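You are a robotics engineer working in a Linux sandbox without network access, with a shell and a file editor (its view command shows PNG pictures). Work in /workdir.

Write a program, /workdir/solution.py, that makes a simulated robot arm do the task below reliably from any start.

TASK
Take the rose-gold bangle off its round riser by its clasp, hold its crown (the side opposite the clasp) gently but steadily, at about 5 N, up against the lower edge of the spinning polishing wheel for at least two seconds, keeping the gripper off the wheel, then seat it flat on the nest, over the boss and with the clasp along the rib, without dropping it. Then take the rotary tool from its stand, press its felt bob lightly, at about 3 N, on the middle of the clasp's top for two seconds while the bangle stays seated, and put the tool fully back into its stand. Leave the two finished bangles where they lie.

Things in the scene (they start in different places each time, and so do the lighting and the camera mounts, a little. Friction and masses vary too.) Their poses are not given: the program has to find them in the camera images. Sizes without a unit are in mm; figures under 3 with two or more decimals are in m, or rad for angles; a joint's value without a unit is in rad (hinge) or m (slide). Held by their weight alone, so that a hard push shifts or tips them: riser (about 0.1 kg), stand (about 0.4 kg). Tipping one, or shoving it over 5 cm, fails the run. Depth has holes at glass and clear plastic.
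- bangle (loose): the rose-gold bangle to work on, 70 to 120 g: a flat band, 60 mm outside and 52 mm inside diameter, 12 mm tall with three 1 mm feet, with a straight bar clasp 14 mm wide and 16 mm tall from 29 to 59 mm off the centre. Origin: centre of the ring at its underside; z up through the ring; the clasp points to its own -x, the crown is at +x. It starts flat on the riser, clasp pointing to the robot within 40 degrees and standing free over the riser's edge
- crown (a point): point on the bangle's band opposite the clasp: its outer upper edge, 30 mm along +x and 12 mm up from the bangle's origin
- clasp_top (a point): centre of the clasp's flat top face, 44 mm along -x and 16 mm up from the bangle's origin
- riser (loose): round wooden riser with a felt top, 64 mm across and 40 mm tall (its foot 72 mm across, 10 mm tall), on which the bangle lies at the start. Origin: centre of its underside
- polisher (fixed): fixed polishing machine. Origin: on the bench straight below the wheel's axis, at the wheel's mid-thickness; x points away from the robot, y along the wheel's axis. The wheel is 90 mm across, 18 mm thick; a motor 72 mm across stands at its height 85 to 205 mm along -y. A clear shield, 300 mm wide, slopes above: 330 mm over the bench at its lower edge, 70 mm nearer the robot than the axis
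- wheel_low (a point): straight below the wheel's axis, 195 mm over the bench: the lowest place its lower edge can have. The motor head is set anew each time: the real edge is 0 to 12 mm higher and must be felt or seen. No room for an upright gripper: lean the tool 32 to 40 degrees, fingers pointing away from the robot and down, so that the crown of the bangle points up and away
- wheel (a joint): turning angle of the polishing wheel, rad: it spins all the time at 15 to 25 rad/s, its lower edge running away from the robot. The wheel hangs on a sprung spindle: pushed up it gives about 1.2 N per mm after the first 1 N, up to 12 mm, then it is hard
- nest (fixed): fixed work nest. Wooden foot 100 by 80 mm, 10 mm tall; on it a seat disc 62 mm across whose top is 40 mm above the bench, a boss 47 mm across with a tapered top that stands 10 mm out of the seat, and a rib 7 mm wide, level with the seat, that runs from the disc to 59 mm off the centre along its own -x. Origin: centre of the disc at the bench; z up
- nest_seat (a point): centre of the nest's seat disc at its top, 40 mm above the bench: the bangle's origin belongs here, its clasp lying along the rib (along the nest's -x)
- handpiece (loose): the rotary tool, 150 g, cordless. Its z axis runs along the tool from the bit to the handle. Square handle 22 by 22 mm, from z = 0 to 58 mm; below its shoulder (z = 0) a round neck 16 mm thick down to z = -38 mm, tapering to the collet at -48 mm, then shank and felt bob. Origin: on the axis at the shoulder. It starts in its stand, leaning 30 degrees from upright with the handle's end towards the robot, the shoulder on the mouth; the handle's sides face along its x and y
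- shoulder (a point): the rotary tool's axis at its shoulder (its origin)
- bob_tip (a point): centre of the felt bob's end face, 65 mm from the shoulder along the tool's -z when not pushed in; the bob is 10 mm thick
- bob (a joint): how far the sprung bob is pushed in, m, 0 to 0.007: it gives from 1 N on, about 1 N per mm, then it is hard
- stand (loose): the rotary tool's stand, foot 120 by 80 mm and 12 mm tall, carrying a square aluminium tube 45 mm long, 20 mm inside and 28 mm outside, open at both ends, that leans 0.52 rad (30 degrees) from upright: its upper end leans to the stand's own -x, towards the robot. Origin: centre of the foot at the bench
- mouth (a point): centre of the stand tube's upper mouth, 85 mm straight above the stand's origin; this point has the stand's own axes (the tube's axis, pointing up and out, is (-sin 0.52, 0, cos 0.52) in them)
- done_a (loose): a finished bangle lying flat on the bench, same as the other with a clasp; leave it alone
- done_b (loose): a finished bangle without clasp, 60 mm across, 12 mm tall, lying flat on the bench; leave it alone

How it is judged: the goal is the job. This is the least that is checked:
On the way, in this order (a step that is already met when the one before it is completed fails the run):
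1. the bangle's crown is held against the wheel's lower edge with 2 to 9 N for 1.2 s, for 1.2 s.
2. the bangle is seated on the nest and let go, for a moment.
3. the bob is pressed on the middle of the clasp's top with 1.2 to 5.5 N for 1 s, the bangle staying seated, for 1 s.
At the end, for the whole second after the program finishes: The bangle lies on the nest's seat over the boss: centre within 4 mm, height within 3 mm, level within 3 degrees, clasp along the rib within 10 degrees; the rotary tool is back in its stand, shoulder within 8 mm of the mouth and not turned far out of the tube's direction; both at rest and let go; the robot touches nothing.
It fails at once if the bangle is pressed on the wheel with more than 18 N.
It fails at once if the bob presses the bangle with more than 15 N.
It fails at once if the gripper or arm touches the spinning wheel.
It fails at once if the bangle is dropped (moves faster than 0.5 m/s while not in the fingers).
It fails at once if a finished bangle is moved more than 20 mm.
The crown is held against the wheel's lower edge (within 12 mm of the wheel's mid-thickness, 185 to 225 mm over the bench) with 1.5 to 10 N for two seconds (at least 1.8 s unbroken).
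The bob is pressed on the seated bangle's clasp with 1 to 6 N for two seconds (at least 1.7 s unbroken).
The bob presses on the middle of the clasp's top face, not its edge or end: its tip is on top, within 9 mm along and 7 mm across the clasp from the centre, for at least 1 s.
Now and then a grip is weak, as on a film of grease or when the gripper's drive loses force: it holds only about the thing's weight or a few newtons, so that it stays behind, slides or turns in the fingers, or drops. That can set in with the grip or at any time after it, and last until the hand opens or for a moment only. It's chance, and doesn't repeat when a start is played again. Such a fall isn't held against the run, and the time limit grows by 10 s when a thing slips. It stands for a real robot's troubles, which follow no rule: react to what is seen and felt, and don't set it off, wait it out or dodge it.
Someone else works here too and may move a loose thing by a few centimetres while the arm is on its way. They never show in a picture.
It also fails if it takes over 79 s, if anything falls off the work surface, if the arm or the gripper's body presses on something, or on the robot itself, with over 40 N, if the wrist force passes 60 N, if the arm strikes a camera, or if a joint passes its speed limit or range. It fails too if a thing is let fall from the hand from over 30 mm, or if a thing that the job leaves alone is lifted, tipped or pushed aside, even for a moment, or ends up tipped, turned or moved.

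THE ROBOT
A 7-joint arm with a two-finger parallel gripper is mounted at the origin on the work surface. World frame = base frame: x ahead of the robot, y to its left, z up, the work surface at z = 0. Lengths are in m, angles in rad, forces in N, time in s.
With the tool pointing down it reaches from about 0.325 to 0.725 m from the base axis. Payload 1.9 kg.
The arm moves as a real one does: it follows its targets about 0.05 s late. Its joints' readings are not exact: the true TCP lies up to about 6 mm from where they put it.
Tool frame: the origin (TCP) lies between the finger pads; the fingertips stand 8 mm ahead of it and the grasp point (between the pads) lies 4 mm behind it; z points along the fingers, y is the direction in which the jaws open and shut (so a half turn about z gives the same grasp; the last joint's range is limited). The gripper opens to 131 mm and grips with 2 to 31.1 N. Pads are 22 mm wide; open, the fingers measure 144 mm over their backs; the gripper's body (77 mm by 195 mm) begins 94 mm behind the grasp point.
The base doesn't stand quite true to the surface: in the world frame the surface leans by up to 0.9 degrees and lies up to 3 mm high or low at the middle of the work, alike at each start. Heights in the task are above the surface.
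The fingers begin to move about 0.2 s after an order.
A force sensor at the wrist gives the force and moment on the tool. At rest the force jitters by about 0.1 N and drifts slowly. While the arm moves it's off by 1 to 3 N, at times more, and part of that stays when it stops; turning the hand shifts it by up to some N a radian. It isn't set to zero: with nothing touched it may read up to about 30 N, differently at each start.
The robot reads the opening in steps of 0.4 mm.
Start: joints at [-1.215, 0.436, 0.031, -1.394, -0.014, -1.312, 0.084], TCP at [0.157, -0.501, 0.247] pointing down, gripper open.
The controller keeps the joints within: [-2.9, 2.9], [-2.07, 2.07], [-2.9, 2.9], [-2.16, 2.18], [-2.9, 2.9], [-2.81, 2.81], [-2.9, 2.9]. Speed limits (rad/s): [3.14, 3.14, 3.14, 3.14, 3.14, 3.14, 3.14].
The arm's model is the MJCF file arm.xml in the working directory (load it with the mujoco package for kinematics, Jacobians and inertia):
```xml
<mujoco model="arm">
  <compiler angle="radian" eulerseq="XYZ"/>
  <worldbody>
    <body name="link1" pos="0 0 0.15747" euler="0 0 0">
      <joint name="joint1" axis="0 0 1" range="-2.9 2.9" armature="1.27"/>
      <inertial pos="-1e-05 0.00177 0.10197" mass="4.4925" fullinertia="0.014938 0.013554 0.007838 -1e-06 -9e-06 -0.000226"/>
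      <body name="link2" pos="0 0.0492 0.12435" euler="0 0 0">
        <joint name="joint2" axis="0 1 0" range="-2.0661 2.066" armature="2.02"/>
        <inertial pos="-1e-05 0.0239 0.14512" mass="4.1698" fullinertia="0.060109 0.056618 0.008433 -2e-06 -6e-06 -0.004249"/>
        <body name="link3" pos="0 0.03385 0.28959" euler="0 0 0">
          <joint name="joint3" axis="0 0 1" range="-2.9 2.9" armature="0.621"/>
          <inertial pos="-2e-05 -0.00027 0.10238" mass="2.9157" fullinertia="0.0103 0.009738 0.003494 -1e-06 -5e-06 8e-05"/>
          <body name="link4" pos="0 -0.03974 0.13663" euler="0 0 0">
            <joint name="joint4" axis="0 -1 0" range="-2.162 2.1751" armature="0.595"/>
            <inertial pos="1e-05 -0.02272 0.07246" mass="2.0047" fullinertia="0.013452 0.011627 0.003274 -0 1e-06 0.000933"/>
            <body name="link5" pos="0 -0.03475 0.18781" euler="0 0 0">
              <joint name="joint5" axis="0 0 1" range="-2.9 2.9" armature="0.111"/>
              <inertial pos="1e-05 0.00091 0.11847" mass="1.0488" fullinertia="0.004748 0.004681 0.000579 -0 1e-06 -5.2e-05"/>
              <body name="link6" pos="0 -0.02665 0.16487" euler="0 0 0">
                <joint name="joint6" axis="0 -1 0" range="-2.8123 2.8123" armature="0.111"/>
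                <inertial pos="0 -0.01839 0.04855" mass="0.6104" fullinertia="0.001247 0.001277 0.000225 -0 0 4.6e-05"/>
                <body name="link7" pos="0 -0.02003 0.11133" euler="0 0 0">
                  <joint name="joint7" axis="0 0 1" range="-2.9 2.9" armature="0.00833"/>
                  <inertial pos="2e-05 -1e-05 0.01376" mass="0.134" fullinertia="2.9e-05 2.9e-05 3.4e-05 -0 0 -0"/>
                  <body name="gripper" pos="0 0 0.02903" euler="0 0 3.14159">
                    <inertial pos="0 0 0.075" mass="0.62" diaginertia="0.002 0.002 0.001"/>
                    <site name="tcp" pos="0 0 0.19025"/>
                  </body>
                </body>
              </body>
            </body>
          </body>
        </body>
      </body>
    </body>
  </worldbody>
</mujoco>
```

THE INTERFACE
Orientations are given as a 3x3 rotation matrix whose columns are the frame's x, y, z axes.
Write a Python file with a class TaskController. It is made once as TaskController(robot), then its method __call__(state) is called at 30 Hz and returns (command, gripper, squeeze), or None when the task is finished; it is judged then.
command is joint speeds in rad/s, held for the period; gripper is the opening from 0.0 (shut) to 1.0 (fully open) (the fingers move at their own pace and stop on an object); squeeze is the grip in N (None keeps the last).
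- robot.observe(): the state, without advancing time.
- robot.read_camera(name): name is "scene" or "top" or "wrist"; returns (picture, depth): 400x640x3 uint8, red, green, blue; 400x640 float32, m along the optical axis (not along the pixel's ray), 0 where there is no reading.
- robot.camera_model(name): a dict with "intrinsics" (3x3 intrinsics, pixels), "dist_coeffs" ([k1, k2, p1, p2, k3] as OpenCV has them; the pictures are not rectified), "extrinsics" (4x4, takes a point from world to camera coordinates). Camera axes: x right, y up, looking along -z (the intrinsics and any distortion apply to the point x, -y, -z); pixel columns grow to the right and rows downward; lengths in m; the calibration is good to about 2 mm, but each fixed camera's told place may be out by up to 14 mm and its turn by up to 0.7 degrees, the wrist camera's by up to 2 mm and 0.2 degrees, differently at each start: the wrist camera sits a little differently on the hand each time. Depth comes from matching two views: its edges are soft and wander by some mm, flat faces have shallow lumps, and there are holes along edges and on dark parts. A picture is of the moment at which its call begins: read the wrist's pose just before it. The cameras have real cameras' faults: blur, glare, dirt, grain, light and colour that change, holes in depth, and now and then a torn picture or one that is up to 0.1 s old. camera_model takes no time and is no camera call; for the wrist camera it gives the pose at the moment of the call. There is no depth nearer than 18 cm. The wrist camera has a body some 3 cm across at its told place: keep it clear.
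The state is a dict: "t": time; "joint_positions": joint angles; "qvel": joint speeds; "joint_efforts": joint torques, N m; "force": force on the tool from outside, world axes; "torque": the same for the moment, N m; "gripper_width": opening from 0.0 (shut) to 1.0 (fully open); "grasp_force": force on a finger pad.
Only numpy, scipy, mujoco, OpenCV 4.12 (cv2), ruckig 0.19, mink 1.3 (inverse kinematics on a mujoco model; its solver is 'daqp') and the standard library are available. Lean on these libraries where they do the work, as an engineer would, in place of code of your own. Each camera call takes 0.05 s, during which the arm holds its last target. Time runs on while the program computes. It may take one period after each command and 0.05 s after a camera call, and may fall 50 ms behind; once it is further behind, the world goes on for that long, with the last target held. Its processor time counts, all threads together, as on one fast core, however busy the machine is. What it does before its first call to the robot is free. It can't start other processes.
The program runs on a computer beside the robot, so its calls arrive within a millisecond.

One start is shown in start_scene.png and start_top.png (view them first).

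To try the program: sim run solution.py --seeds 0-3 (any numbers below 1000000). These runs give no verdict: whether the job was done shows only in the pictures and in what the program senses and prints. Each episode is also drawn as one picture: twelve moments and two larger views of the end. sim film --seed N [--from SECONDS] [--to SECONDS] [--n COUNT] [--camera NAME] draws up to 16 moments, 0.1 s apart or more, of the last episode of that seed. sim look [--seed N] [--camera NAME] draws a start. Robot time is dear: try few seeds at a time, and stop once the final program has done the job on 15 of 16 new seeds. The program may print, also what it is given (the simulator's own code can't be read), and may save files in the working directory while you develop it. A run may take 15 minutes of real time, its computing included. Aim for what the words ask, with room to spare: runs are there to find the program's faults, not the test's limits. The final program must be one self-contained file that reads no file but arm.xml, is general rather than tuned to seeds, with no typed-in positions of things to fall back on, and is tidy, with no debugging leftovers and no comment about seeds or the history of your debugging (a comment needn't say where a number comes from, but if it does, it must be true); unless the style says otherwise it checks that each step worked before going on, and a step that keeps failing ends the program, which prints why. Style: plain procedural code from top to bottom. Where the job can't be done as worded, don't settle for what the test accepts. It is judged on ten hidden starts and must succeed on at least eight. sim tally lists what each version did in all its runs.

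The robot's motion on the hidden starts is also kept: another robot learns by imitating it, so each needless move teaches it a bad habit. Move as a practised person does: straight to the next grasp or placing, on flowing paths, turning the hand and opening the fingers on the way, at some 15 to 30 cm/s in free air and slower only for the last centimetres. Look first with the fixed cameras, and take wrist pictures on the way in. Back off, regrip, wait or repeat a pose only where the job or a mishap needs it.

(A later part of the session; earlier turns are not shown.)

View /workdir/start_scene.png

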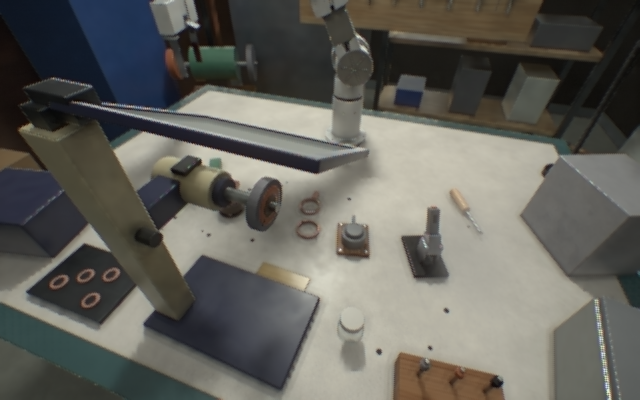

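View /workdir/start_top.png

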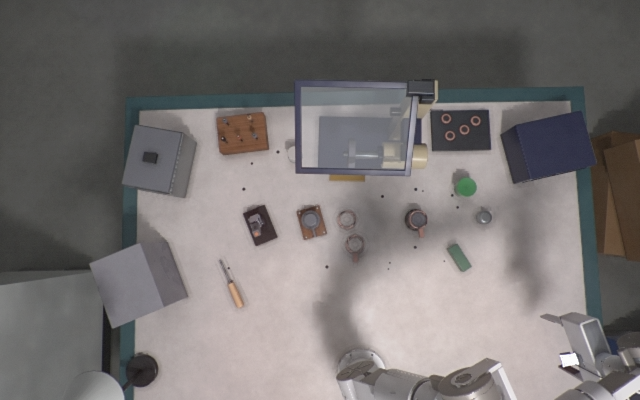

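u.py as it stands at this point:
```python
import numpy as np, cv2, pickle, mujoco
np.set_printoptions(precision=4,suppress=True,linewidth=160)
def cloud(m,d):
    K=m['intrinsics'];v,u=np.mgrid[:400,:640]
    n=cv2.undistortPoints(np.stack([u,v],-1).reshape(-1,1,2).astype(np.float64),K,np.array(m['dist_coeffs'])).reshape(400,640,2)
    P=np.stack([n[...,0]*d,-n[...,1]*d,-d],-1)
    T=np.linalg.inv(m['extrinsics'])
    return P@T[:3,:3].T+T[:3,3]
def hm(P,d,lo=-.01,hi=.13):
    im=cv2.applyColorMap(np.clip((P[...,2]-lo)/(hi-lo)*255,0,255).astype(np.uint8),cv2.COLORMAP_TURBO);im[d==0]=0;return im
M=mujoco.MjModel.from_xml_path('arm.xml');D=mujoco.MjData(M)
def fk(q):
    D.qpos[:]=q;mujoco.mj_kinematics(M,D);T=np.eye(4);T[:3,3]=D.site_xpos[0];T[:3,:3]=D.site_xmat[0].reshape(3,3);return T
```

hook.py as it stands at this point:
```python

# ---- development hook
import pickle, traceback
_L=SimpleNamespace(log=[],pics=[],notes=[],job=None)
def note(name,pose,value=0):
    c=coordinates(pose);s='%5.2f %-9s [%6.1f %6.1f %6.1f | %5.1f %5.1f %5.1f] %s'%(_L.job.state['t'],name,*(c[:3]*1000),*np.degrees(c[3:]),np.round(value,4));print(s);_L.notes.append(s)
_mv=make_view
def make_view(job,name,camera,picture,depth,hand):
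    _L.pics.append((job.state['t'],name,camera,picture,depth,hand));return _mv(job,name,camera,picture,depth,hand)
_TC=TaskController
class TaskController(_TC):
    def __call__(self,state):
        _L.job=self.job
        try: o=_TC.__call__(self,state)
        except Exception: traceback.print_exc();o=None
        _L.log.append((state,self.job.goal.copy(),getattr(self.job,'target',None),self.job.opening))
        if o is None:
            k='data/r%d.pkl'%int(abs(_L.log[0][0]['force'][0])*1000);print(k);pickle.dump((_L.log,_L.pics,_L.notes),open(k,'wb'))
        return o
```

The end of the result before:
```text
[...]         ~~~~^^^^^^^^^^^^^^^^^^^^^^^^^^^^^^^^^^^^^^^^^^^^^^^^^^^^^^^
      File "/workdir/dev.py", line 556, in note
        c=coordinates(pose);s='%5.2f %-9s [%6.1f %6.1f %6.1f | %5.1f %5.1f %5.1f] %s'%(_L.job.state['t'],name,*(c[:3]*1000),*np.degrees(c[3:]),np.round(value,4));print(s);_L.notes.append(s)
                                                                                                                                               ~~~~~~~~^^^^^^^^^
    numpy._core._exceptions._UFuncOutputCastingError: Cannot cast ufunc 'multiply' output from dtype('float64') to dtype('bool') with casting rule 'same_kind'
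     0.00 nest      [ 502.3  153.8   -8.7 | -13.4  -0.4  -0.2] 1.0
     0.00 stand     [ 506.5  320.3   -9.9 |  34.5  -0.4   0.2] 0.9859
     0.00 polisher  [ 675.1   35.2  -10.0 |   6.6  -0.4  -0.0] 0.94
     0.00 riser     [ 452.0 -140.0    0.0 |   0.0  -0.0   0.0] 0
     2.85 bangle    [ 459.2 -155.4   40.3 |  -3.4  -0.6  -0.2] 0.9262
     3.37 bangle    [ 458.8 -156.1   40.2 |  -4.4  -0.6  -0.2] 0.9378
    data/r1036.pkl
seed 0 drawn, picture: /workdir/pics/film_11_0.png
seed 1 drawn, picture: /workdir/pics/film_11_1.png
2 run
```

```bash
cd /workdir; sed -i 's/np.round(value,4)/round(float(value),4)/' hook.py; cat solution.py hook.py > dev.py; sim run dev.py --seeds 0-2
```

```text
seed 0: ran (29.27 s, 0.6 s of it while the program computed)
  peaks (forces smoothed over 0.04 s; joint_speed as a share of its limit): {'wrist_N': 6.5, 'joint_speed': 0.41}
  printed:
     0.00 nest      [ 443.0  174.7    7.0 |  12.5  -0.9   0.3] 1.0
     0.00 stand     [ 499.5  326.6    5.2 |  17.8  -0.9   0.3] 0.9926
     0.00 polisher  [ 666.9  -24.2    2.0 |  -6.6  -0.9  -0.0] 0.95
     0.00 riser     [ 500.0 -174.0    0.0 |  20.0  -0.0   0.0] 0.0
     2.73 bangle    [ 495.5 -174.3   41.3 |  17.1  -0.7   0.1] 0.9705
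     3.25 bangle    [ 495.7 -174.6   40.9 |  17.4  -0.7   0.1] 0.9958
     4.27 closed    [ 495.7 -174.6   40.9 |  17.4  -0.7   0.1] 1.0
     6.00 polisher  [ 672.2  -14.7   -3.4 |  -6.1  -0.7  -0.6] 0.9215
    11.10 pressed   [  -0.0   -0.7  210.6 |   0.1  38.0  -0.2] 1.0
    13.12 nest      [ 448.7  179.9   -1.8 |  12.6  -0.8  -0.0] 0.9977
    13.63 nest      [ 449.0  179.9   -1.9 |  13.4  -0.8  -0.0] 0.999
    14.45 down      [ 449.0  179.9   -1.9 |  13.4  -0.8  -0.0] 0.0028
    15.28 seated    [   1.4   -0.5   40.5 |   1.0   0.6   1.4] 0.9672
    16.40 stand     [ 500.8  330.2   -4.5 |  19.0  -0.9  -0.3] 0.9638
    16.92 stand     [ 501.3  330.0   -4.5 |  18.9  -0.9  -0.3] 0.9176
    18.03 closed    [ 501.3  330.0   -4.5 |  18.9  -0.9  -0.3] 1.0
    19.83 tool      [  -2.8   -0.5  -26.2 |  -0.0   1.2   0.0] 0.8805
    23.75 pressed   [   0.1   -1.2   -1.4 |   0.0   0.0  -0.1] 1.0
    25.10 stand     [ 498.8  328.8   -4.3 |  19.3  -0.9  -0.3] 0.883
    25.10 tool      [  -2.9    0.1  -29.6 |   0.0   4.0  -0.0] 0.8515
    26.78 down      [ 501.3  330.0   -4.5 |  18.9  -0.9  -0.3] 0.0024
    27.92 stand     [ 498.3  328.9   -4.5 |  18.8  -0.9  -0.3] 0.9355
    data/r3612.pkl
seed 1: ran (29.02 s, 0.82 s of it while the program computed)
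  peaks (forces smoothed over 0.04 s; joint_speed as a share of its limit): {'wrist_N': 7.1, 'joint_speed': 0.44}
  printed:
     0.00 nest      [ 502.3  153.8   -8.7 | -13.4  -0.4  -0.2] 1.0
     0.00 stand     [ 506.5  320.3   -9.9 |  34.5  -0.4   0.2] 0.9859
     0.00 polisher  [ 675.1   35.2  -10.0 |   6.6  -0.4  -0.0] 0.94
     0.00 riser     [ 452.0 -140.0    0.0 |   0.0  -0.0   0.0] 0.0
     2.92 bangle    [ 459.1 -155.5   40.3 |  -3.8  -0.6  -0.2] 0.9289
     3.44 bangle    [ 459.0 -156.2   40.3 |  -4.4  -0.6  -0.2] 0.9343
     4.46 closed    [ 459.0 -156.2   40.3 |  -4.4  -0.6  -0.2] 1.0
     6.33 polisher  [ 668.3   40.9   -4.8 |   6.7  -0.7  -0.5] 0.9237
    10.93 pressed   [  -0.2   -0.8  206.1 |   0.1  38.0  -0.1] 1.0
    12.61 nest      [ 495.2  160.6   -3.4 | -11.5  -0.7  -0.4] 0.9981
    13.12 nest      [ 495.1  160.6   -3.4 | -11.8  -0.7  -0.4] 0.9987
    13.91 down      [ 495.1  160.6   -3.4 | -11.8  -0.7  -0.4] 0.0024
    14.74 seated    [   0.6    1.4   40.3 |  -0.2   0.3   1.4] 0.9545
    16.02 stand     [ 493.6  324.8   -5.5 |  35.7  -0.9  -0.1] 0.9454
    16.54 stand     [ 494.0  325.3   -5.4 |  35.4  -0.9  -0.1] 0.9598
    17.66 closed    [ 494.0  325.3   -5.4 |  35.4  -0.9  -0.1] 1.0
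    19.39 tool      [  -2.9    1.2  -35.7 |   0.0   3.9   0.0] 0.7071
    23.38 pressed   [  -0.1   -1.2   -2.1 |   0.0  -0.0  -0.1] 1.0
    24.66 stand     [ 494.1  324.7   -5.5 |  35.3  -0.9  -0.1] 0.8922
    24.66 tool      [  -1.2   -0.7  -33.1 |   0.0   3.8   0.0] 0.7323
    26.48 down      [ 494.0  325.3   -5.4 |  35.4  -0.9  -0.1] 0.004
    27.61 stand     [ 494.1  325.9   -5.5 |  33.9  -0.9  -0.1] 0.9491
    data/r1036.pkl
seed 2: ran (27.77 s, 0.71 s of it while the program computed)
  peaks (forces smoothed over 0.04 s; joint_speed as a share of its limit): {'wrist_N': 47.56, 'joint_speed': 0.39}
  printed:
     0.00 nest      [ 485.7  168.3  -10.4 |  15.4  -0.4   0.3] 1.0
     0.00 stand     [ 508.8  341.3  -11.0 |  26.9  -0.4   0.4] 0.9898
     0.00 polisher  [ 654.6   -8.5  -12.9 |  -5.3  -0.5   0.1] 0.9514
     0.00 riser     [ 494.0 -206.0    0.0 |   0.0  -0.0   0.0] 0.0
     2.81 bangle    [ 483.1 -209.0   40.8 |  -8.3  -0.5  -0.4] 0.973
     3.33 bangle    [ 482.6 -209.4   40.5 |  -9.0  -0.5  -0.4] 0.9814
     4.34 closed    [ 482.6 -209.4   40.5 |  -9.0  -0.5  -0.4] 1.0
     6.14 polisher  [ 656.8  -12.6   -3.8 |  -5.3  -0.7  -0.7] 0.9104
    11.01 pressed   [  -0.1   -0.8  208.3 |   0.1  38.0  -0.1] 1.0
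    12.79 nest      [ 486.7  164.5   -2.7 |  16.5  -0.8  -0.2] 1.0
    13.31 nest      [ 487.1  164.5   -2.7 |  16.7  -0.8  -0.2] 0.9994
    14.16 down      [ 487.1  164.5   -2.7 |  16.7  -0.8  -0.2] 0.0032
    14.99 seated    [   1.0   -0.5   40.4 |   1.3   0.7   0.5] 0.9584
    16.18 stand     [ 508.5  335.0   -5.0 |  25.2  -0.9  -0.3] 0.9716
    16.69 stand     [ 508.7  334.9   -5.2 |  25.0  -0.9  -0.3] 0.9286
    17.81 closed    [ 508.7  334.9   -5.2 |  25.0  -0.9  -0.3] 1.0
    19.64 tool      [  -9.1   -2.7  -34.1 |  -0.0   2.4   0.0] 0.6352
    22.09 pressed   [   0.0   -1.3   -9.2 |   0.0   0.0  -0.1] 0.0
    23.48 stand     [ 508.9  334.4   -4.9 |  25.3  -0.9  -0.3] 0.7896
    23.48 tool      [  -4.4   -2.8  -36.6 |  -0.0  17.2   0.0] 0.5928
    25.29 down      [ 508.7  334.9   -5.2 |  25.0  -0.9  -0.3] 0.004
    26.43 stand     [ 519.8  342.1  -17.0 |  26.2  -0.9  -0.3] 0.4717
    data/r270.pkl
seed 0 drawn, picture: /workdir/pics/film_14_0.png
seed 1 drawn, picture: /workdir/pics/film_14_1.png
seed 2 drawn, picture: /workdir/pics/film_14_2.png
3 run
```

View /workdir/pics/film_14_2.png

```bash
cd /workdir; cat > pl.py <<'E'
import pickle,sys,numpy as np,cv2
from u import hm,cloud
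def plot(f):
    log,pics,notes=pickle.load(open(f'data/{f}.pkl','rb'))
    t=np.array([l[0]['t'] for l in log]);F=np.array([l[0]['force'] for l in log]);F-=F[0];Tq=np.array([l[0]['torque'] for l in log]);Tq-=Tq[0]
    W=1800;im=np.full((420,W,3),255,np.uint8);X=(t/t[-1]*(W-1)).astype(int)
    for k in range(-10,11,2):cv2.line(im,(0,150-k*14),(W,150-k*14),(225,)*3 if k else (150,)*3)
    for s in range(int(t[-1])+1):x=int(s/t[-1]*W);cv2.line(im,(x,0),(x,420),(225,)*3);cv2.putText(im,str(s),(x,415),0,.4,(0,0,0))
    L=lambda y,c:cv2.polylines(im,[np.c_[X,y].astype(np.int32)],False,c)
    for i,c in enumerate([(0,0,255),(0,160,0),(255,0,0)]):L(150-F[:,i]*14,c)
    L(400-np.array([l[0]['grasp_force'] for l in log])*3,(0,0,0));L(400-np.array([l[0]['gripper_width'] for l in log])*131*2,(200,0,200))
    v=np.r_[0,np.linalg.norm(np.diff([l[2][:3] for l in log],axis=0),axis=1)/np.diff(t)];L(400-v*300,(0,160,200))
    return im
def tiles(f,t0=0,t1=99):
    log,pics,notes=pickle.load(open(f'data/{f}.pkl','rb'));o=[]
    for t,name,m,im,d,hand in pics:
        if name!='wrist' or not t0<=t<=t1:continue
        s=np.s_[110:270,275:405];a=cv2.resize((255*(im[s][...,::-1]/255.)**.7).astype(np.uint8),None,fx=2,fy=2,interpolation=cv2.INTER_CUBIC)
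        b=cv2.applyColorMap(np.clip((d[s]-.17)/.2*255,0,255).astype(np.uint8),cv2.COLORMAP_TURBO);b[d[s]==0]=0
        cv2.putText(a,'%.1f'%t,(2,14),0,.5,(0,255,255));o.append(np.vstack([a,cv2.resize(b,None,fx=2,fy=2,interpolation=0)]))
    while len(o)%7:o.append(o[0]*0)
    return np.vstack([np.hstack(o[i:i+7]) for i in range(0,len(o),7)])
if __name__=='__main__':
    cv2.imwrite('pics/a.png',np.vstack([plot(f) for f in sys.argv[1:]]));cv2.imwrite('pics/b.png',tiles(sys.argv[1]))
E
python pl.py r270 r1036 r3612
```

View /workdir/pics/a.png

View /workdir/pics/b.png

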